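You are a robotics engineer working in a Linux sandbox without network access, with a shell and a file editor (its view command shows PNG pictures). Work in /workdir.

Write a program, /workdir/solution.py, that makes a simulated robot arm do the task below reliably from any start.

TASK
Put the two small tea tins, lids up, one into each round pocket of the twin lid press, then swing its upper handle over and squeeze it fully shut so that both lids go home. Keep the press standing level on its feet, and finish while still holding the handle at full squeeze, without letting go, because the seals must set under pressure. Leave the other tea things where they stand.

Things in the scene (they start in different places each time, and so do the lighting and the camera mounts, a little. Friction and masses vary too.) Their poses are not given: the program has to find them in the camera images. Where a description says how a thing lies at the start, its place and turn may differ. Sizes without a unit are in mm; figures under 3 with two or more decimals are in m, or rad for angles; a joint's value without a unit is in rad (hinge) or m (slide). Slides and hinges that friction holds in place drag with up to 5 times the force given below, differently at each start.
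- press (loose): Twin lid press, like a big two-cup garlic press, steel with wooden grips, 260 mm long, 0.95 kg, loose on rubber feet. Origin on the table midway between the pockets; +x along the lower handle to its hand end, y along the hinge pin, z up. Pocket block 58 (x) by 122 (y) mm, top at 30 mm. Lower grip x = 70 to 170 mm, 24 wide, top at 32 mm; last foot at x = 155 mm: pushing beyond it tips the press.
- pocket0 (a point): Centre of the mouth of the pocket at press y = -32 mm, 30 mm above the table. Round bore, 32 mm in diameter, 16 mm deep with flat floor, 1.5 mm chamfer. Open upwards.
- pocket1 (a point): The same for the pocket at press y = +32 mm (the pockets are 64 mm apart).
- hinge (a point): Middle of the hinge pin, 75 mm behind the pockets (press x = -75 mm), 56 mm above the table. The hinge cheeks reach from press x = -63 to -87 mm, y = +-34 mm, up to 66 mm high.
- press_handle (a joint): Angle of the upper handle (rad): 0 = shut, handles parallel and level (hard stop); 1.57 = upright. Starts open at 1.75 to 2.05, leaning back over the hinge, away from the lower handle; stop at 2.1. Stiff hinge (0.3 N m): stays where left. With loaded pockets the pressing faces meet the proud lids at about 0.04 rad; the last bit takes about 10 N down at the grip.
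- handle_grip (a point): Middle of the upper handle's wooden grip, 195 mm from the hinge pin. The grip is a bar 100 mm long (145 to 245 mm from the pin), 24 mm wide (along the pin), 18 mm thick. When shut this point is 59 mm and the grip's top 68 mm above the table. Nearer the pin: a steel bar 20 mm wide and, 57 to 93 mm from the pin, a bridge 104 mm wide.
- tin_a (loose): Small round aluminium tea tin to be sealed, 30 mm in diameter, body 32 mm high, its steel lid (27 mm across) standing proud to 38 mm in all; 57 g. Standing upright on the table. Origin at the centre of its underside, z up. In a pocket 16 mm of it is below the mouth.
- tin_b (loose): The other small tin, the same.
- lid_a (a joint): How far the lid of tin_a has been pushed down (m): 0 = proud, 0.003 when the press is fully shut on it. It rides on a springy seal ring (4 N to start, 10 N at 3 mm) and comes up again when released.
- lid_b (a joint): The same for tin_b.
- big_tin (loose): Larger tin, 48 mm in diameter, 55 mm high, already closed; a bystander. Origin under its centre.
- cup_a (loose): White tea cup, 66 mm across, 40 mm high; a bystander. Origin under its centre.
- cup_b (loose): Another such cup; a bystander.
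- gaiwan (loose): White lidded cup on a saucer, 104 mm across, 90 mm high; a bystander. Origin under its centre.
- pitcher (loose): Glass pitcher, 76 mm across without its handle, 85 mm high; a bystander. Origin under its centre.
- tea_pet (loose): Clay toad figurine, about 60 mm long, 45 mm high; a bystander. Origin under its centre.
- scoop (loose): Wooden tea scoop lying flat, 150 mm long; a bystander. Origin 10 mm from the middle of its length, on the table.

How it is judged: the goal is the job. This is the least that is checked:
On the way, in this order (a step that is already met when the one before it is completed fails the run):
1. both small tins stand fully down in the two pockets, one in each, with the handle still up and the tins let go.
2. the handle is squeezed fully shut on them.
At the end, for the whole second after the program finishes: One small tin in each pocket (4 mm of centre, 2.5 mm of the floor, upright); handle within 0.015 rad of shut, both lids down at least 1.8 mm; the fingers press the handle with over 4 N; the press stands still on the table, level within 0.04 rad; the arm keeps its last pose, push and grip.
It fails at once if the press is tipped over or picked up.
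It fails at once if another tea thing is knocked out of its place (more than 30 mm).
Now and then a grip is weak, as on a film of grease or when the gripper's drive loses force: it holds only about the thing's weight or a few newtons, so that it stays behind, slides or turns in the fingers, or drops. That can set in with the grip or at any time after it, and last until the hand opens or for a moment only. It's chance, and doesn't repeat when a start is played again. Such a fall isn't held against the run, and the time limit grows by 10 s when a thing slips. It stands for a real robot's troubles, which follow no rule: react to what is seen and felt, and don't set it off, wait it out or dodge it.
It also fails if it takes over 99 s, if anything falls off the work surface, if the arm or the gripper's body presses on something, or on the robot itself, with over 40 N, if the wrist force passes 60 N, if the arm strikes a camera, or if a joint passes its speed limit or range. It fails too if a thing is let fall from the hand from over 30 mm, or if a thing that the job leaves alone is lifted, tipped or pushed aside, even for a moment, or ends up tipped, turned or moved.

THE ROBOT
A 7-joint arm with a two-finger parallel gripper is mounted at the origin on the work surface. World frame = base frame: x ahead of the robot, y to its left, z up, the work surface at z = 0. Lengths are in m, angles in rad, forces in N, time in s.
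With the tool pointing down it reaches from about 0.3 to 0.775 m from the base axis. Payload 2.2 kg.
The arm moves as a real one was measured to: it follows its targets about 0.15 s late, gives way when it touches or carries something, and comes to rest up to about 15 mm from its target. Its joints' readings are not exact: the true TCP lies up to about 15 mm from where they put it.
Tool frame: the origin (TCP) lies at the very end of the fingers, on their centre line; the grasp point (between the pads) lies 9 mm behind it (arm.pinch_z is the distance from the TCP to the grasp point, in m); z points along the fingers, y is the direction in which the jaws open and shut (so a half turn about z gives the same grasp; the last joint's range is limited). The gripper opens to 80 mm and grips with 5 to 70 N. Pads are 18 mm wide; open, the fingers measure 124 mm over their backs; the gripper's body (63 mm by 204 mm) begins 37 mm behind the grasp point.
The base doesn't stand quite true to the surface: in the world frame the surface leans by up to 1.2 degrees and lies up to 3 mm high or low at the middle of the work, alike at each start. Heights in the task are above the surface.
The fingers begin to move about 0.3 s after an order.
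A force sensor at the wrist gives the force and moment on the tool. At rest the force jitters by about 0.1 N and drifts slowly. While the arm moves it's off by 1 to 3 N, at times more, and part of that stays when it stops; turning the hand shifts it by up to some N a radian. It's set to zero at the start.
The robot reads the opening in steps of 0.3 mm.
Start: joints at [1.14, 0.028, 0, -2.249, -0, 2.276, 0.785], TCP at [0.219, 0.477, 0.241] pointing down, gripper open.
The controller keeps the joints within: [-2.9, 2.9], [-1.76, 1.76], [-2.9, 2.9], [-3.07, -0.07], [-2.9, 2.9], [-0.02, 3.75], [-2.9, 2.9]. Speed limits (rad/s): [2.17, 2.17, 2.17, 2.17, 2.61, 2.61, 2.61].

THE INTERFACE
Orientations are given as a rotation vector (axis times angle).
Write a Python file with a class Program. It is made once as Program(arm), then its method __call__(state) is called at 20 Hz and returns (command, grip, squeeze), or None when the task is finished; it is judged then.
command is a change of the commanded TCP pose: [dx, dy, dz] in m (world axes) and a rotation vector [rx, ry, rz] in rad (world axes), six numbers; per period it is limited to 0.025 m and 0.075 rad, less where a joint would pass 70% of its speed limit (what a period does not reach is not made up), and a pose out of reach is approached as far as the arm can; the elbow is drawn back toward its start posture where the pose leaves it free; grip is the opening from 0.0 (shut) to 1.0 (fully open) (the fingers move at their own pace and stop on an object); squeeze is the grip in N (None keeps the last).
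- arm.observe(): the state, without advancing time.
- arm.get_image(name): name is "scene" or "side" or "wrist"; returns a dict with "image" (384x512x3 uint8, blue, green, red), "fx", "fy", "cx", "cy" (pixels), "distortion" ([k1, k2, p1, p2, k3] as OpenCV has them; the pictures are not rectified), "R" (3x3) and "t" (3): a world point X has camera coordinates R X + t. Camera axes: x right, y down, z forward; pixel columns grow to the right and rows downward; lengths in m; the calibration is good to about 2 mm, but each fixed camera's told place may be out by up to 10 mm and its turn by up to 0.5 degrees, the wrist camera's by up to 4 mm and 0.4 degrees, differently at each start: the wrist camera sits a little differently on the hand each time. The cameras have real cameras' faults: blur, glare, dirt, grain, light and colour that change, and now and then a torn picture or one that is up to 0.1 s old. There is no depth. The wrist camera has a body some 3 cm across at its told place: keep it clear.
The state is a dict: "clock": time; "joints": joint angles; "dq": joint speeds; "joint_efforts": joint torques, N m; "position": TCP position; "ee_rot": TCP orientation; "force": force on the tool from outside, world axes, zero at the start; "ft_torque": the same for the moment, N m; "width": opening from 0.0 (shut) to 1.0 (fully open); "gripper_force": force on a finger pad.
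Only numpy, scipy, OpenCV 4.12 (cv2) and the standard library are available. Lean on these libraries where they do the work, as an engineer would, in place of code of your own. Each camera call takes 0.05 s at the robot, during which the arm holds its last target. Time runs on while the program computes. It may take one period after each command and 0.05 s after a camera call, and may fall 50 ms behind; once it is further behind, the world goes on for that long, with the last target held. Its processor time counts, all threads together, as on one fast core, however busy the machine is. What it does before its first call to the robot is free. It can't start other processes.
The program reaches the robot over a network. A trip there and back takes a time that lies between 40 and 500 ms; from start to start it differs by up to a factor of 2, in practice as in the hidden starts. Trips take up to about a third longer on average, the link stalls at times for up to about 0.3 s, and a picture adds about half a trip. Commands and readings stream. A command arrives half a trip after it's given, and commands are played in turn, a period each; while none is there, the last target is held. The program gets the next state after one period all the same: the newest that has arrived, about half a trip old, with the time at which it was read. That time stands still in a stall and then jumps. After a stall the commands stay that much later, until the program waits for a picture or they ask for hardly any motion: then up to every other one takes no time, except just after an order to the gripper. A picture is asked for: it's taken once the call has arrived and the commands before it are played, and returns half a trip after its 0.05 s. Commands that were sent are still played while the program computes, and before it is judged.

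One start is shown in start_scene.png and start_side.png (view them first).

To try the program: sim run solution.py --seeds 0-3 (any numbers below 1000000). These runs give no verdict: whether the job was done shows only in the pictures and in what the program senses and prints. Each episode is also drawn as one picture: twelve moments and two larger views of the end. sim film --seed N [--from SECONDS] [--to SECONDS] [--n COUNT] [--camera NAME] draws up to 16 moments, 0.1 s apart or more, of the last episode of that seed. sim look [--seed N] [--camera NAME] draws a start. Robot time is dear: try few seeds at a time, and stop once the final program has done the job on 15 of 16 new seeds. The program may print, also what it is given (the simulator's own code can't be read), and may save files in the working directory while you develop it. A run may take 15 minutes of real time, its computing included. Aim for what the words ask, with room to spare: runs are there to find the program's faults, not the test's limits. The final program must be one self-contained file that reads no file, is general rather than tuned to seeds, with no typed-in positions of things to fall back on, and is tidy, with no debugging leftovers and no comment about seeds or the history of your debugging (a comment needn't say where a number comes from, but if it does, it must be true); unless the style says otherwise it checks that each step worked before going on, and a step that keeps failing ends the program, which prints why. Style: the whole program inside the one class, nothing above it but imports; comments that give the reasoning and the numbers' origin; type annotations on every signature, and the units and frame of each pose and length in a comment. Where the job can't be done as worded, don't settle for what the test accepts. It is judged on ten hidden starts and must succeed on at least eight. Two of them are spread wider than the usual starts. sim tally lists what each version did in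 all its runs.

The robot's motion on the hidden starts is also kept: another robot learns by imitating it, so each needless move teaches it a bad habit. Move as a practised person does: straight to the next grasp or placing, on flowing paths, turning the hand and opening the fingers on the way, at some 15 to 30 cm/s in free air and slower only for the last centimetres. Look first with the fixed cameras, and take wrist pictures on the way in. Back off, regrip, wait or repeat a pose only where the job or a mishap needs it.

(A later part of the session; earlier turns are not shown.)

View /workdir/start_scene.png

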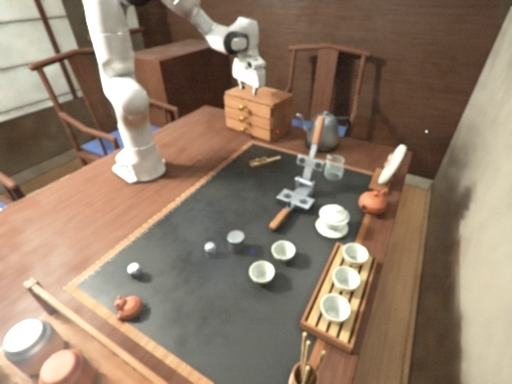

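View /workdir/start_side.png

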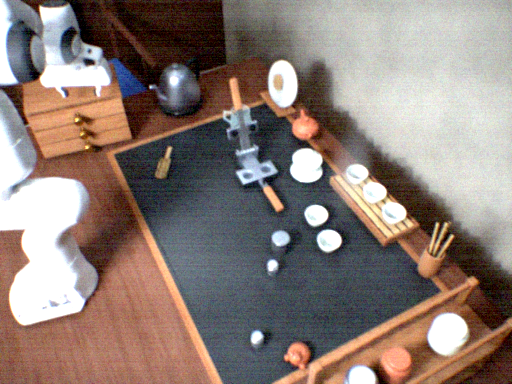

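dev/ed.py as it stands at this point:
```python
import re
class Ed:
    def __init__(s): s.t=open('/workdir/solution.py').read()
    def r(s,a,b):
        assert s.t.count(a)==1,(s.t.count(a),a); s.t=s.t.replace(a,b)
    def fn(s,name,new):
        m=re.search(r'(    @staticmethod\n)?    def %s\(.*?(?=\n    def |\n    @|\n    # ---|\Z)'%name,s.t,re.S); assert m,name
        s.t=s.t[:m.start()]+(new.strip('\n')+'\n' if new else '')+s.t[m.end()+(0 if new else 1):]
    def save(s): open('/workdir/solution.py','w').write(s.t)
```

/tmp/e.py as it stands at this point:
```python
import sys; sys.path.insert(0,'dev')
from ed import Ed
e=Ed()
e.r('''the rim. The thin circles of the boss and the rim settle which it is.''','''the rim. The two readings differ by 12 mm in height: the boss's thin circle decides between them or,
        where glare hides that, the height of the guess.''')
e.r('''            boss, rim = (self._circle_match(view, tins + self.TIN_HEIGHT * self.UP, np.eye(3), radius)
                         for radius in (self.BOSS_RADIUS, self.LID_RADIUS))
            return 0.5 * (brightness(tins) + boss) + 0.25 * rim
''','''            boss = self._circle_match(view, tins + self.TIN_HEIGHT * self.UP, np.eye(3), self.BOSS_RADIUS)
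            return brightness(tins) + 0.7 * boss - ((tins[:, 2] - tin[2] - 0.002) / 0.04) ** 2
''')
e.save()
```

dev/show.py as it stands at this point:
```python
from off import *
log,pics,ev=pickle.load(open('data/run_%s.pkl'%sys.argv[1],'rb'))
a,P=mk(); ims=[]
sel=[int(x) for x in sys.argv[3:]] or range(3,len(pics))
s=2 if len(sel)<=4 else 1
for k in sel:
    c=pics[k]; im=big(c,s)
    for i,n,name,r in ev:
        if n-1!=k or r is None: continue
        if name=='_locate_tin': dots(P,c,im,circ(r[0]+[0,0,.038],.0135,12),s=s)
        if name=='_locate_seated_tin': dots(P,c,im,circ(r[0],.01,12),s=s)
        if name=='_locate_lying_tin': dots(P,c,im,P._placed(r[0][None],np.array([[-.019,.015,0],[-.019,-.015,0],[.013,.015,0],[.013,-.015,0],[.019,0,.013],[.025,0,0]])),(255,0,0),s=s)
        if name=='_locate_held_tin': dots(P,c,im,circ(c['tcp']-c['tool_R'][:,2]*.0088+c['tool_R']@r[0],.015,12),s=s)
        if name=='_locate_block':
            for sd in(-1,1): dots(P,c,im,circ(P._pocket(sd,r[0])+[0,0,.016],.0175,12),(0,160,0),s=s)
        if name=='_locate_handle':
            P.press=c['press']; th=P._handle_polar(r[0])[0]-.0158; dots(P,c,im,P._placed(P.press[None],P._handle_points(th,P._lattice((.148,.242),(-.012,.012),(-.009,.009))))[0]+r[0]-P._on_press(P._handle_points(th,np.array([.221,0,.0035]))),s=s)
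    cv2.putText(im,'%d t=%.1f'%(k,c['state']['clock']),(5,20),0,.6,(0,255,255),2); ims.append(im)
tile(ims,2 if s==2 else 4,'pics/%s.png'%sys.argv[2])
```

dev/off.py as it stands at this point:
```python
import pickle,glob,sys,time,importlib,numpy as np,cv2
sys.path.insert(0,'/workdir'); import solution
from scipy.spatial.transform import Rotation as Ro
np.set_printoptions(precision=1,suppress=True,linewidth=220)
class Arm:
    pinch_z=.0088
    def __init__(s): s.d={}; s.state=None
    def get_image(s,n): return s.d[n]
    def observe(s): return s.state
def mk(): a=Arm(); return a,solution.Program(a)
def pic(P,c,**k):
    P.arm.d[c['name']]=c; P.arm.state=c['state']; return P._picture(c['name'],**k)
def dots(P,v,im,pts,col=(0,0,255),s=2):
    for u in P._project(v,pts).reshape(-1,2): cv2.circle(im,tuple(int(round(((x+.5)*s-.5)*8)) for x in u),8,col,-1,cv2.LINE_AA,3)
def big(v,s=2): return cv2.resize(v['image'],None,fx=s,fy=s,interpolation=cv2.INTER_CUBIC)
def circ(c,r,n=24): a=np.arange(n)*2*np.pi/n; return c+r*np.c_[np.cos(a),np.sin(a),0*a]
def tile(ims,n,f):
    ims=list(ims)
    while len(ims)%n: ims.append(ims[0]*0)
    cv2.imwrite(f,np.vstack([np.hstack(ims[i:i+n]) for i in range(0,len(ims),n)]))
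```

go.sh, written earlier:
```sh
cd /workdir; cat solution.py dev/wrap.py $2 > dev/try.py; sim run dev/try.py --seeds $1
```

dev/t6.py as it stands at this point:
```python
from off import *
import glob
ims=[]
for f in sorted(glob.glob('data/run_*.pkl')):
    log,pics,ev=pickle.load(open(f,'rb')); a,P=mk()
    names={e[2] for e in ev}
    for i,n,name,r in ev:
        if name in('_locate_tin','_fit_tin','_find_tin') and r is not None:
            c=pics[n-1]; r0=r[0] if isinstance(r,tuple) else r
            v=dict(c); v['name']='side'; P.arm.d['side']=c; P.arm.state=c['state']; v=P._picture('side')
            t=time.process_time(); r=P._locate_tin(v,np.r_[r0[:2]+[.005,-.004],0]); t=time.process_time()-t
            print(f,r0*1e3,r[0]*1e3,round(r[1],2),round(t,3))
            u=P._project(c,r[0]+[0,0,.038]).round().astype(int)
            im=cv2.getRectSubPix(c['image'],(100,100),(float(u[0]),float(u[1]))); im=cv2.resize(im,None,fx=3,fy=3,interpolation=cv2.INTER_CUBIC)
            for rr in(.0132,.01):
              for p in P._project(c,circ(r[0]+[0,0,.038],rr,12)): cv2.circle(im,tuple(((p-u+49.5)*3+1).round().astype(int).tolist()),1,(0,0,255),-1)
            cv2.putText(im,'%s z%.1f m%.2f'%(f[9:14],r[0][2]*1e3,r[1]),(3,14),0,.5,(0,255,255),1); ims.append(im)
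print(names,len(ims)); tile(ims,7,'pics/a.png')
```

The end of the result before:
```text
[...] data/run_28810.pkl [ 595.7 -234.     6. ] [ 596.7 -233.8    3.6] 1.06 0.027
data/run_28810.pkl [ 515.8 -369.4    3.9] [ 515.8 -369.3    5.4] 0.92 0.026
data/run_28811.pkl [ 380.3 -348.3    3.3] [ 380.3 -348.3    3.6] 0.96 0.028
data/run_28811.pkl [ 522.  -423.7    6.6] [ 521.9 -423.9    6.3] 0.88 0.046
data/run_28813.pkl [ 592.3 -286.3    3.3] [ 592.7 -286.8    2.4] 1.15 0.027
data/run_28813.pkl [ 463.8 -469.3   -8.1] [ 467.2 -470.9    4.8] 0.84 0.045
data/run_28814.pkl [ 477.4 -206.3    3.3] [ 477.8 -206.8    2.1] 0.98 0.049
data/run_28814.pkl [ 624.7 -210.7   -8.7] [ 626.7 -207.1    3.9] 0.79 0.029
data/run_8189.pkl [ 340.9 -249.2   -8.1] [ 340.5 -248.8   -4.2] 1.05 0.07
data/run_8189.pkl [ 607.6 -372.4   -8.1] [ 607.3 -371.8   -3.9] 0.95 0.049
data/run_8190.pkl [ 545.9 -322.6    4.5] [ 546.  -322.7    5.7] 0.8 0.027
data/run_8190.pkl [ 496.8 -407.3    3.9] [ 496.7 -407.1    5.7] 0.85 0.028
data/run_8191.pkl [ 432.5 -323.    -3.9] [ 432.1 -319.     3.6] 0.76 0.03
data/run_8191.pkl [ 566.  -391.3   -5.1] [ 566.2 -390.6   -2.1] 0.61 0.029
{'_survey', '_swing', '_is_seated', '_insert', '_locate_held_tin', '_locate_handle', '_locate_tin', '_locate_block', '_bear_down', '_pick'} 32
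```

```bash
cd /workdir; cat > /tmp/e.py <<'E'
import sys; sys.path.insert(0,'dev')
from ed import Ed
e=Ed()
e.r("(0.6 to 0.85 for a clear one)","(0.6 to 1.15 for a real one)")
e.r("        if match < 0.25:\n            return False\n        if not may_lie","        if match < 0.35:\n            return False\n        if not may_lie")
e.r("axes, (0.007, 0.0025, 0.008))","axes, (0.007, 0.0025, 0.012))")
e.save()
E
python3 /tmp/e.py
cat > dev/weakh.py <<'E'

_W=Program
class Program(_W):
    n=0; done=False
    def fault(self,r):
        ph=self.log[-1][3]
        if not self.done and ('_swing' in ph or self.n):
            if not self.n: self.when=int(np.random.default_rng(int(abs(self.press[0])*1e6)).uniform(0,110)); print('weak at',self.when)
            self.n+=1
            if r[1]>0: self.done=True
            elif self.n>self.when: return r[0],r[1],5.
        return r
E
bash dev/go.sh 8,9,10 dev/drop.py; bash dev/go.sh 23,24,25 dev/weakh.py
```

```text
seed 8: ran (44.08 s, 0.65 s of it while the program computed)
  peaks (forces smoothed over 0.04 s; joint_speed as a share of its limit): {'wrist_N': 34.26, 'joint_speed': 0.4}
  printed:
    0.5 _survey (([ 425.  -337.5    0. ] [ 477.5 -417.5    0. ]) 2.050) 
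    log 1311
    5.9 _locate_tin ([ 428.8 -329.9    8.1] 0.797) 
    7.4 _pick True 
    drop at 7
    The tin slipped or is not seated; looking for it.
    8.9 _is_loaded False 
    10.0 _search ([ 445. -235.    0.]) 
    11.7 _locate_tin ([ 447.1 -230.    11.7] 0.870) 
    11.7 _locate_lying_tin ([ 449.2 -227.4   23.1 1366.8] 0.186) 
    11.7 _upright_match 0.515 
    13.5 _pick True 
    15.8 _locate_block ([  486.2   119.6     1.3 -1387.9] 0.819) 
    15.8 _locate_held_tin ([-27.8   0.4  36.4] 0.235) [-13.6  -0.4 -43.7]0.491
    20.5 _insert True [-0.1 -6.4 -3.9] T4.7
    21.2 _locate_seated_tin ([454.3 114.1  49. ] 0.653) [ -0.3 -32.3  -4.3]
    24.2 _locate_tin ([ 483.5 -412.     6.3] 0.936) 
    25.8 _pick True 
    28.8 _locate_block ([  486.1   119.9     0.7 -1390.9] 0.702) 
    28.8 _locate_held_tin ([-13.6   0.8  31.8] 0.025) [ -1.8  -0.8 -34.5]0.695
    31.6 _insert True [ 0.4  0.3 -2.7] T2.8
    32.3 _locate_seated_tin ([518.5 127.2  50.7] 0.668) [-1.4 33.2 -2. ]
    35.1 _locate_handle ([454.5 284.9 250. ] 0.317) polar(2.005 0.214)
    40.7 _swing True polar (0.128 0.218) F[ 4.4 -5.9  6.3] gap 22.9
    42.2 _bear_down True polar (-0.057 0.220) F[-7.6 -2.3 30.3] gap 22.6
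    Both tins are in, and the handle is held at full squeeze.
seed 9: ran (29.82 s, 0.35 s of it while the program computed)
  peaks (forces smoothed over 0.04 s; joint_speed as a share of its limit): {'wrist_N': 30.61, 'joint_speed': 0.41}
  printed:
    0.6 _survey (([ 480. -250.    0.] [ 537.5 -340.     0. ]) 1.990) 
    log 1312
    5.3 _locate_tin ([ 492.2 -263.9    3.6] 0.945) 
    6.9 _pick True 
    drop at 17
    The tin slipped or is not seated; looking for it.
    9.3 _locate_block ([ 464.   -52.8    4.  4437.4] 0.732) 
    9.5 _locate_seated_tin ([431.9 -42.4  54.4] 0.389) [ -1.3 -33.7  -1.6]
    9.5 _is_loaded True 
    11.7 _locate_tin ([ 545.1 -359.1    6.9] 0.889) 
    13.1 _pick True 
    15.3 _locate_block ([ 464.5  -54.3    1.8 4440.4] 0.664) 
    15.3 _locate_held_tin ([-14.3   0.9  33.5] 0.020) [ -2.   -0.9 -36.3]0.640
    17.8 _insert True [ 1.1  0.4 -2.1] T2.6
    18.6 _locate_seated_tin ([496.4 -62.9  51.4] 0.568) [-0.3 33.  -2.4]
    21.3 _locate_handle ([504.3 108.6 260.3] 0.314) polar(1.987 0.223)
    26.9 _swing True polar (0.098 0.228) F[ 0.4 -6.7  6.9] gap 23.2
    28.1 _bear_down True polar (-0.036 0.230) F[-8.3  0.5 29.4] gap 23.2
    Both tins are in, and the handle is held at full squeeze.
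seed 10: ran (30.48 s, 0.34 s of it while the program computed)
  peaks (forces smoothed over 0.04 s; joint_speed as a share of its limit): {'wrist_N': 26.54, 'joint_speed': 0.3}
  printed:
    0.4 _survey (([ 610. -285.    0.] [ 330.  -352.5    0. ]) 1.900) 
    log 1313
    5.1 _locate_tin ([ 613.5 -304.     8.4] 0.519) 
    6.5 _pick True 
    drop at 18
    The tin slipped or is not seated; looking for it.
    8.9 _locate_block ([ 664.2  -48.6    7.6 4505.5] 0.813) 
    9.0 _locate_seated_tin ([633.  -39.4  53.7] 0.449) [ -2.6 -32.4  -5.9]
    9.0 _is_loaded True 
    11.5 _locate_tin ([ 331.6 -368.6   11.1] 0.921) 
    13.0 _pick True 
    15.6 _locate_block ([ 663.9  -48.9    8.  4501. ] 0.773) 
    15.6 _locate_held_tin ([-19.1   0.1  37.6] 0.035) [ -5.   -0.1 -41.8]0.719
    18.7 _insert True [ 0.4 -0.8 -3.3] T3.1
    19.4 _locate_seated_tin ([695.6 -54.7  58. ] 0.712) [-1.  32.1 -2. ]
    21.8 _locate_handle ([690.5  98.6 265.7] 0.418) polar(1.912 0.215)
    27.1 _swing True polar (0.085 0.221) F[ 1.5 -6.8  6.7] gap 22.9
    28.9 _bear_down True polar (-0.064 0.223) F[-4.7 -0.3 25.4] gap 22.6
    Both tins are in, and the handle is held at full squeeze.
seed 8 drawn, picture: /workdir/pics/film_46_8.png
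seed 9 drawn, picture: /workdir/pics/film_46_9.png
seed 10 drawn, picture: /workdir/pics/film_46_10.png
3 run
seed 23: ran (50.35 s, 0.56 s of it while the program computed)
  peaks (forces smoothed over 0.04 s; joint_speed as a share of its limit): {'wrist_N': 37.47, 'joint_speed': 0.57}
  printed:
    0.6 _survey (([ 392.5 -380.     0. ] [ 545. -375.    0.]) 1.990) 
    log 4613
    5.7 _locate_tin ([ 407.4 -381.9    5.7] 0.866) 
    7.4 _pick True 
    10.9 _locate_block ([ 473.8  129.5    1.7 4345.6] 0.710) 
    10.9 _locate_held_tin ([-12.1   0.8  30.4] 0.025) [ -1.   -0.8 -32.7]0.536
    13.4 _insert True [ 1.1  1.3 -3.5] T2.5
    14.2 _locate_seated_tin ([444.8 142.3  50.3] 0.444) [ -1.5 -31.7  -3.4]
    17.2 _locate_tin ([ 560.7 -377.     7.2] 0.811) 
    18.7 _pick True 
    21.5 _locate_block ([ 474.1  129.9    0.9 4345.6] 0.823) 
    21.5 _locate_held_tin ([-12.9   0.5  31.2] 0.030) [ -1.4  -0.5 -33.8]0.658
    23.9 _insert True [ 0.4  0.5 -1.3] T2.5
    24.7 _locate_seated_tin ([504.4 118.5  51.3] 0.674) [-0.3 32.4 -1.6]
    27.4 _locate_handle ([525.5 272.1 257.6] 0.466) polar(1.920 0.215)
    weak at 12
    32.9 _swing True polar (0.086 0.210) F[ 2.6 -4.3  1.8] gap 23.9
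    34.1 _bear_down False polar (-0.090 0.209) F[ 3.2 -7.1 20.4] gap 20.0
    The grip on the handle did not hold; taking it again.
    35.3 _let_go_handle 0.040 
    36.5 _locate_handle ([426.4 -11.   25.9] 0.276) polar(-0.151 0.226)
    38.5 _swing True polar (-0.127 0.225) F[-10.    2.5  16.8] gap 23.2
    38.5 _bear_down False polar (-0.127 0.225) F[-10.    2.5  16.8] gap 23.2
    The grip on the handle did not hold; taking it again.
    39.4 _let_go_handle 0.040 
    40.8 _locate_handle ([426.8 -10.   25.6] 0.242) polar(-0.153 0.225)
    42.8 _swing True polar (-0.128 0.226) F[-12.3  -0.7  21.8] gap 23.2
    42.8 _bear_down False polar (-0.128 0.226) F[-12.3  -0.7  21.8] gap 23.2
    The grip on the handle did not hold; taking it again.
    43.8 _let_go_handle 0.040 
    45.5 _locate_handle ([426.6 -10.4  22. ] 0.285) polar(-0.168 0.226)
    47.5 _swing True polar (-0.129 0.224) F[-13.7   3.2  26.2] gap 23.2
    47.5 _bear_down False polar (-0.129 0.224) F[-13.7   3.2  26.2] gap 23.2
    The grip on the handle did not hold; taking it again.
    48.5 _let_go_handle 0.040 
    Stopped: the handle could not be held shut.
seed 24: ran (40.21 s, 0.39 s of it while the program computed)
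  peaks (forces smoothed over 0.04 s; joint_speed as a share of its limit): {'wrist_N': 31.86, 'joint_speed': 0.41}
  printed:
    0.6 _survey (([ 352.5 -245.     0. ] [ 525. -365.    0.]) 2.060) 
    log 4615
    5.4 _locate_tin ([ 356.6 -235.3    2.4] 0.784) 
    7.0 _pick True 
    9.4 _locate_block ([  456.3   150.9     1.  -1550.3] 0.811) 
    9.4 _locate_held_tin ([-13.6   0.6  32.6] 0.010) [ -1.6  -0.6 -35.3]0.475
    12.1 _insert True [ 0.9  1.4 -3.2] T2.7
    12.9 _locate_seated_tin ([424.7 153.2  52.8] 0.438) [ -3.  -31.5  -0.2]
    15.8 _locate_tin ([ 526.5 -363.9    9.3] 0.632) 
    17.3 _pick True 
    20.2 _locate_block ([  455.6   150.6     1.8 -1547.3] 0.766) 
    20.2 _locate_held_tin ([-14.9  -0.1  33. ] 0.030) [ -2.7   0.1 -36.1]0.579
    22.8 _insert True [ 0.8 -0.5 -2.3] T2.6
    23.9 _locate_seated_tin ([489.3 151.6  51.1] 0.673) [-0.2 33.7 -2.7]
    26.7 _locate_handle ([447.8 314.4 257.6] 0.329) polar(1.976 0.219)
    weak at 81
    32.2 _swing True polar (0.082 0.219) F[ 2.8 -5.5  5.2] gap 23.5
    33.3 _bear_down False polar (-0.086 0.217) F[ 2.6  0.1 10.8] gap 14.9
    The grip on the handle did not hold; taking it again.
    34.5 _let_go_handle 0.040 
    35.6 _locate_handle ([456.1   5.   73.4] 0.344) polar(0.057 0.221)
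    37.5 _swing True polar (0.059 0.222) F[-0.3  0.3  3.9] gap 23.5
    38.5 _bear_down True polar (0.016 0.222) F[-5.8 -0.3 29.5] gap 23.2
    Both tins are in, and the handle is held at full squeeze.
seed 25: ran (38.18 s, 0.42 s of it while the program computed)
  peaks (forces smoothed over 0.04 s; joint_speed as a share of its limit): {'wrist_N': 27.29, 'joint_speed': 0.43}
  printed:
    0.5 _survey (([ 612.5 -190.     0. ] [ 537.5 -267.5    0. ]) 1.760) 
    log 4614
    5.2 _locate_tin ([ 611.2 -203.     5.1] 0.843) 
    6.7 _pick True 
    9.9 _locate_block ([  471.5    -8.4     0.9 -1451.4] 0.519) 
    10.1 _locate_block ([  471.6    -8.2     0.5 -1458.9] 0.554) 
    10.1 _locate_held_tin ([-14.4   0.6  29.2] -0.035) [ -3.5  -0.6 -32.3]0.740
    13.1 _insert True [ 1.3  0.2 -2.3] T3.0
    13.8 _locate_seated_tin ([443.2 -11.7  50.1] 0.752) [  0.3 -28.7  -2.4]
    16.1 _locate_tin ([ 535.7 -285.3    4.2] 1.156) 
    17.5 _pick True 
    19.6 _locate_block ([  472.8    -7.2     2.5 -1451.4] 0.689) 
    19.6 _locate_held_tin ([-12.8   1.2  31.7] 0.015) [ -1.2  -1.2 -34.2]0.773
    22.3 _insert True [ 1.  -0.  -3.7] T2.7
    23.0 _locate_seated_tin ([505.8  -3.6  50.7] 0.780) [ 0.3 33.2 -3.8]
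    25.4 _locate_handle ([453.5 113.  274. ] 0.444) polar(1.770 0.220)
    weak at 10
    29.6 _swing False polar (0.716 0.212) F[ 4.9 -1.7  7.5] gap 23.9
    The grip on the handle did not hold; taking it again.
    30.7 _let_go_handle 0.816 
    31.8 _locate_handle ([ 482.6 -117.1  181.7] 0.593) polar(0.573 0.222)
    35.3 _swing True polar (0.096 0.225) F[ 1.9 -4.7  7.2] gap 23.5
    36.3 _bear_down True polar (0.004 0.227) F[-5.8 -0.6 25.5] gap 23.5
    Both tins are in, and the handle is held at full squeeze.
seed 23 drawn, picture: /workdir/pics/film_49_23.png
seed 24 drawn, picture: /workdir/pics/film_49_24.png
seed 25 drawn, picture: /workdir/pics/film_49_25.png
3 run
```

```bash
cd /workdir; python3 dev/show.py 1312 a; python3 dev/show.py 1313 b; python3 dev/show.py 1311 c; python3 dev/show.py 4613 d 9 10 11 12 13 14 15 16
```

View /workdir/pics/a.png

View /workdir/pics/b.png

View /workdir/pics/c.png

View /workdir/pics/d.png

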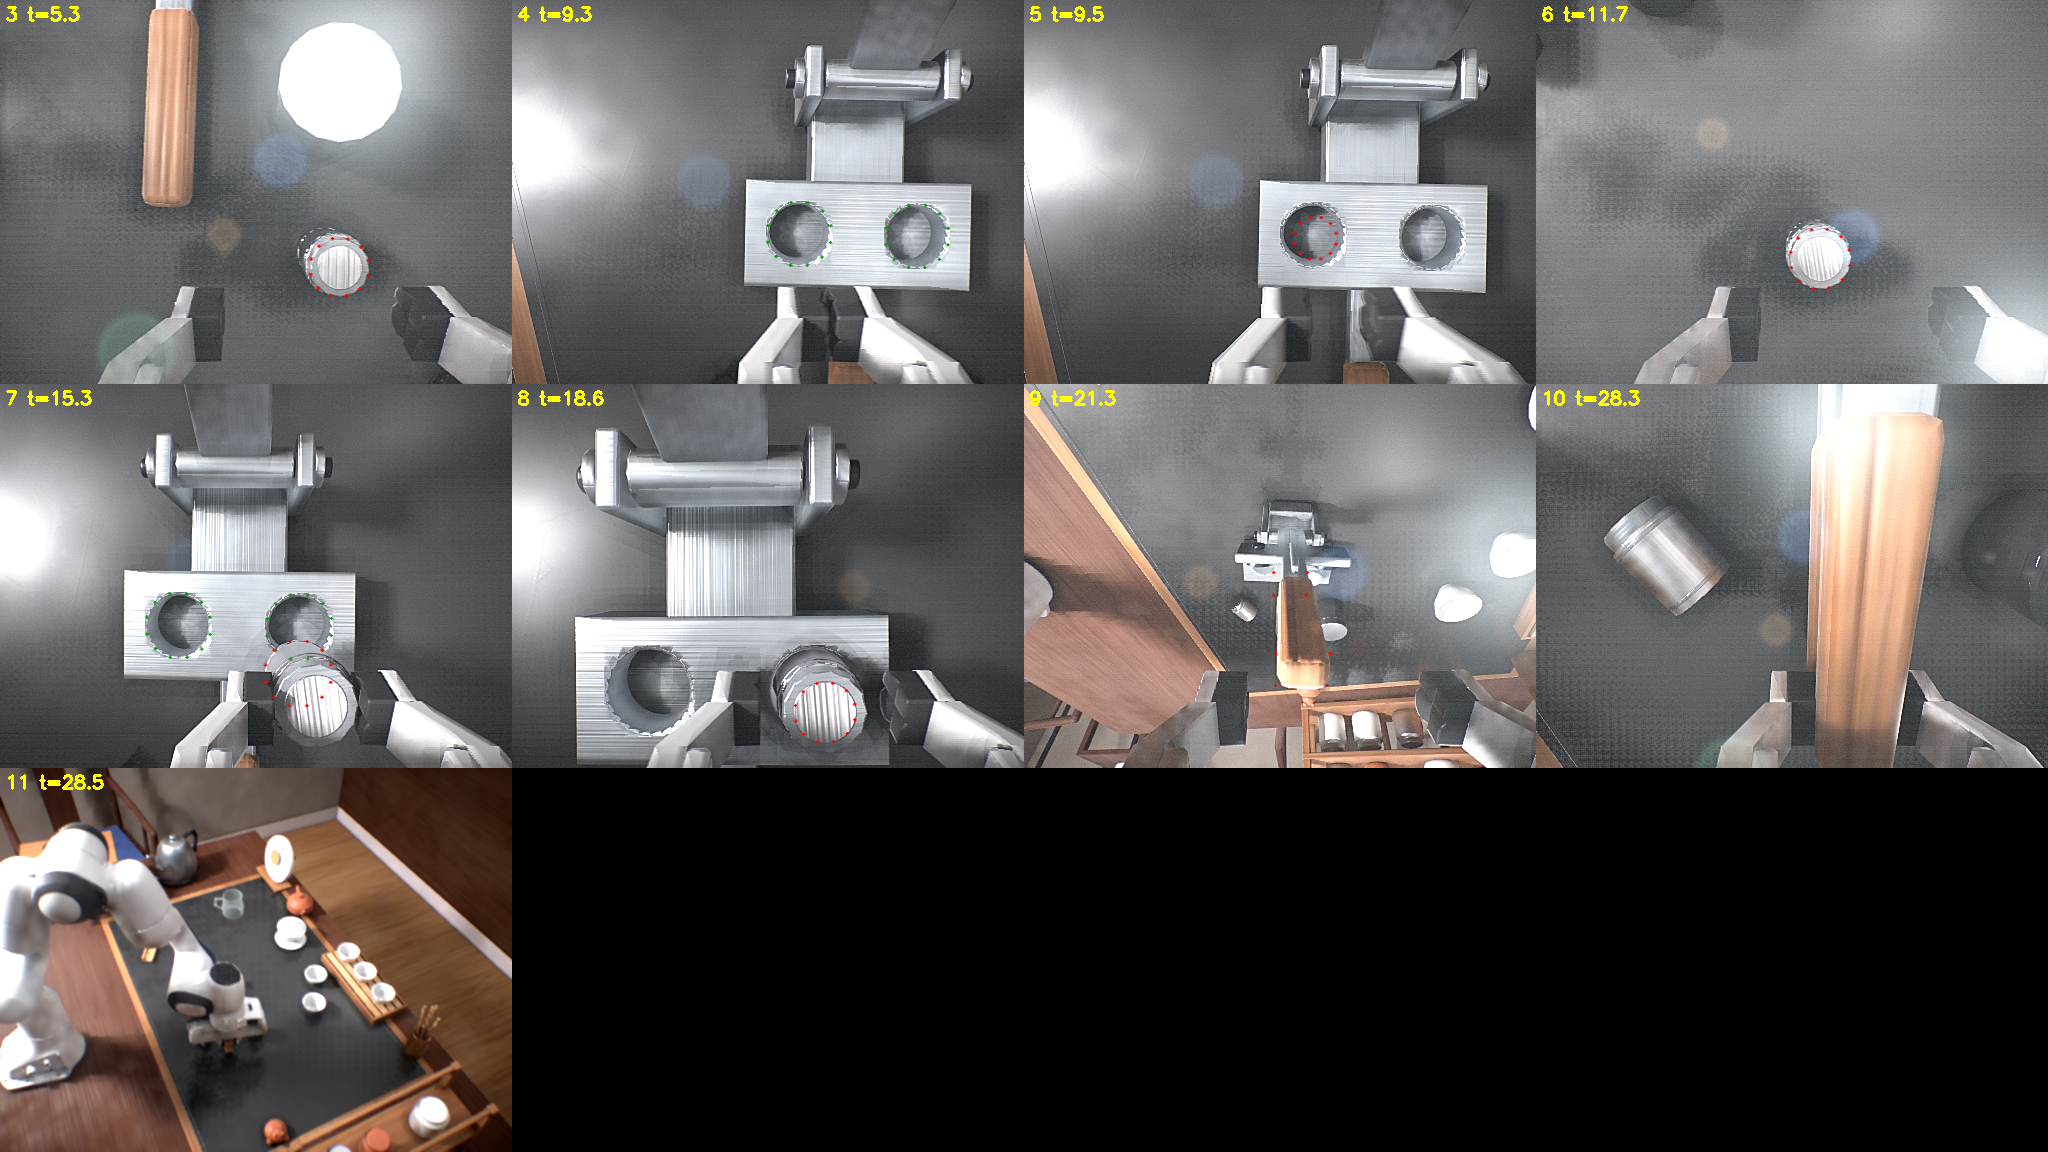

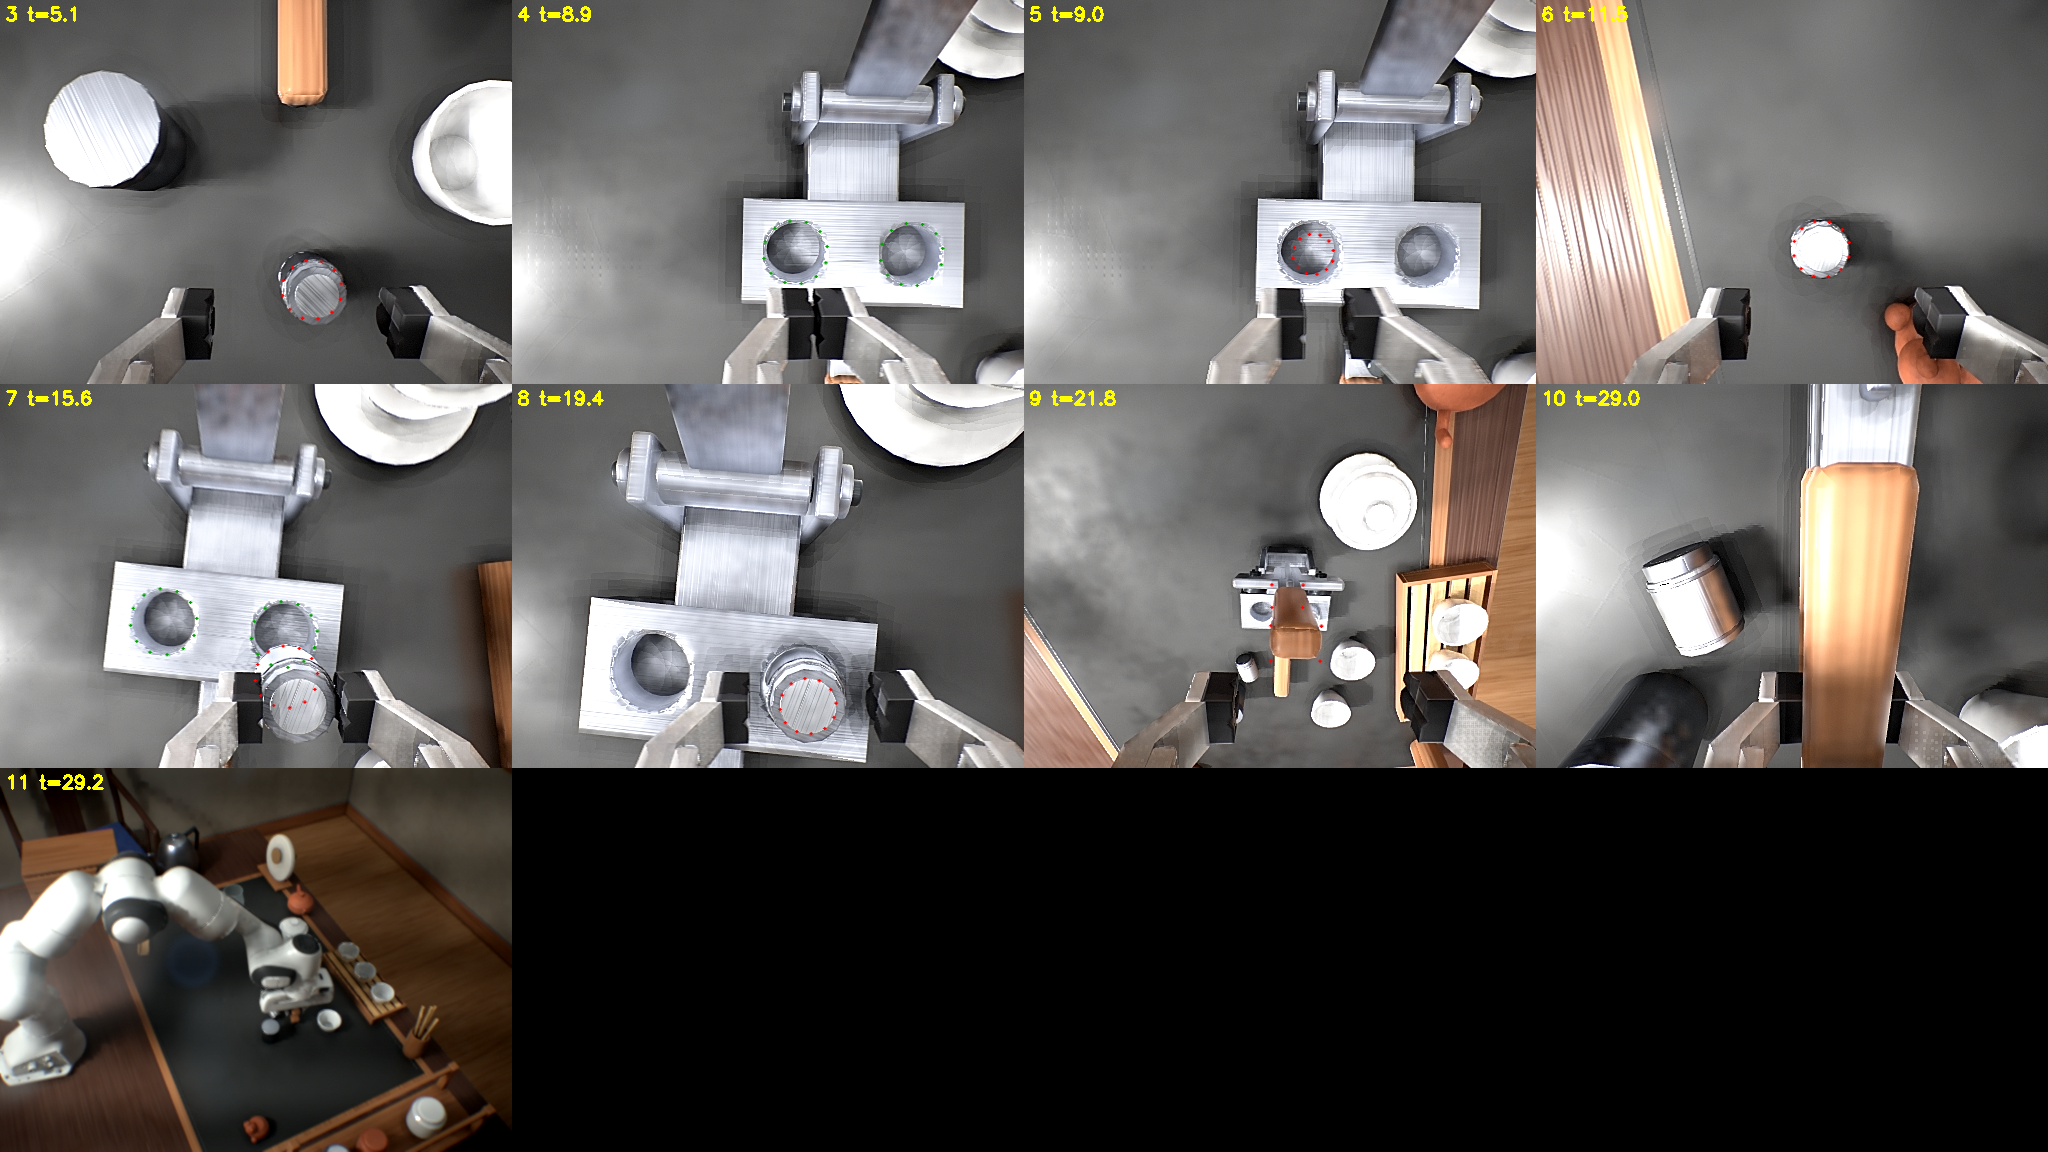

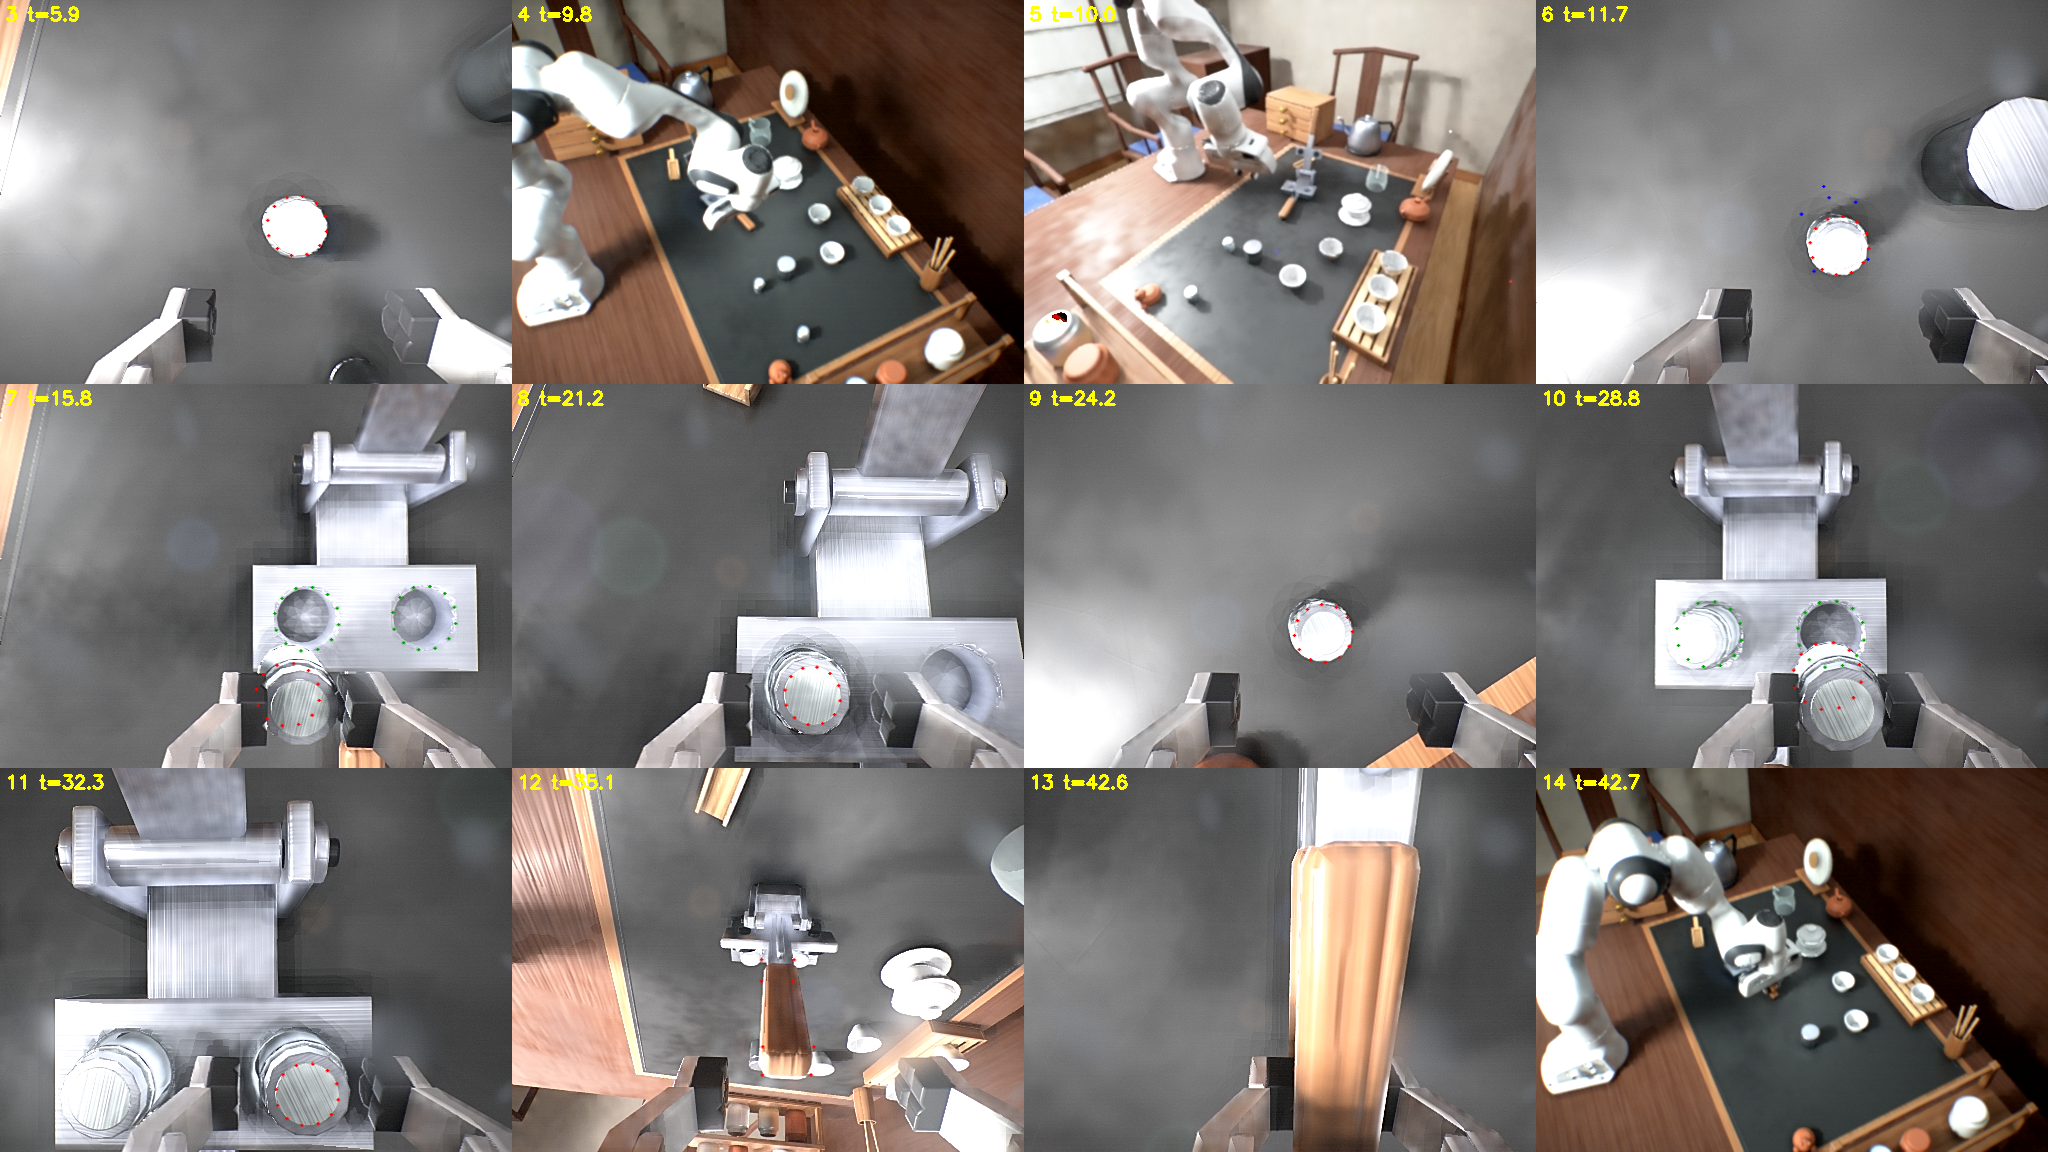

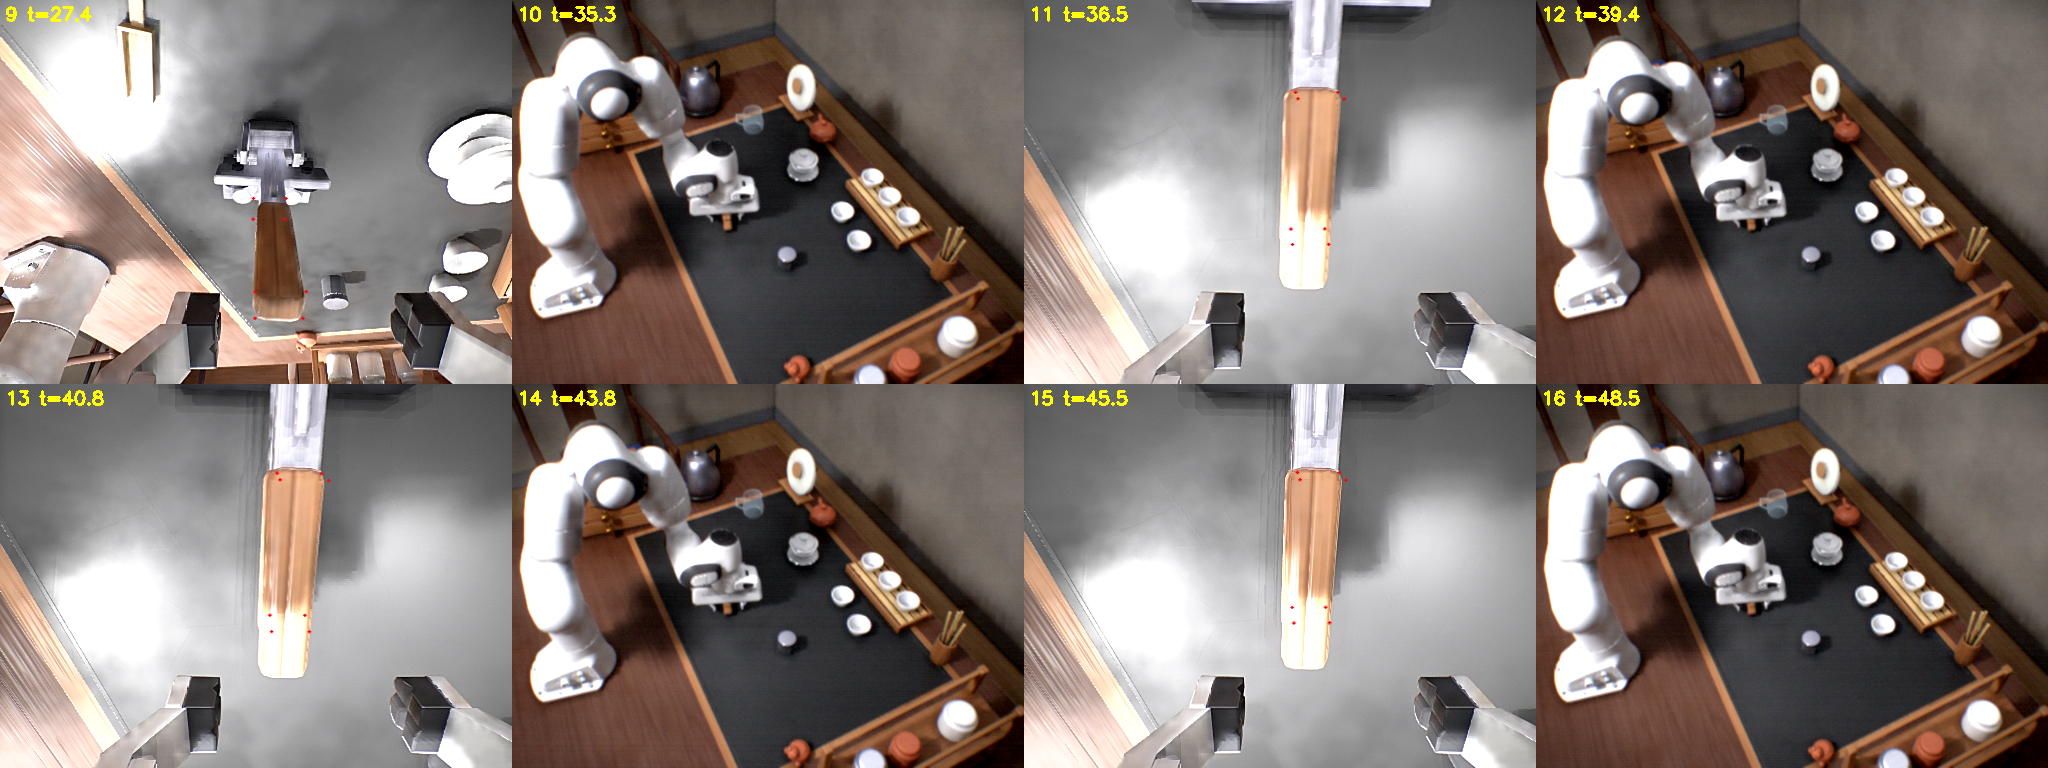

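```bash
cd /workdir; cat > dev/t7.py <<'E'
from off import *
import glob
def load(P,c):
    P.arm.d['side']=c; P.arm.state=c['state']; return P._picture('side')
ims=[]
for f in sorted(glob.glob('data/run_*.pkl')):
    if f[9:12] in('818','819'): continue
    log,pics,ev=pickle.load(open(f,'rb')); a,P=mk(); last=None
    for i,n,name,r in ev:
        c=pics[n-1]
        if name=='_locate_tin':
            v=load(P,c); t,m=P._locate_tin(v,np.r_[r[0][:2],0]); boss=P._circle_match(v,(t+[0,0,.038])[None],np.eye(3),.01)[0]; last=(r[0][2],t[2],m,boss)
        if name=='_locate_held_tin':
            v=load(P,c); h,tilt=P._locate_held_tin(v); hh=P._attitude(0.,.35).apply(h)
            true=last[0]+.032+hh[2]
            print(f[9:14],'fit %.1f true %.1f err %.1f m %.2f boss %.2f | hang'%(last[1]*1e3,true*1e3,(last[1]-true)*1e3,last[2],last[3]),hh*1e3,'tilt %.3f'%tilt)
            g=c['tcp']-c['tool_R'][:,2]*.0088; foot=g+c['tool_R']@h; ax=c['tool_R']@P._attitude(0.,.35).inv().as_matrix()@Ro.from_euler('y',tilt).as_matrix()
            im=big(c,2)
            for z,rr in((0,.015),(.038,.01)): dots(P,c,im,foot+(circ(np.array([0,0,z]),rr,16))@ax.T)
            im=im[468:768,490:790].copy(); cv2.putText(im,'%s h%.1f t%.3f'%(f[9:14],hh[2]*1e3,tilt),(3,14),0,.5,(0,255,255),1); ims.append(im)
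tile(ims,7,'pics/a.png')
E
python3 dev/t7.py
```

View /workdir/pics/a.png

```text
Traceback (most recent call last):
  File "/workdir/dev/t7.py", line 12, in <module>
    v=load(P,c); t,m=P._locate_tin(v,np.r_[r[0][:2],0]); boss=P._circle_match(v,(t+[0,0,.038])[None],np.eye(3),.01)[0]; last=(r[0][2],t[2],m,boss)
                                           ~~~~^^^^
IndexError: invalid index to scalar variable.
```

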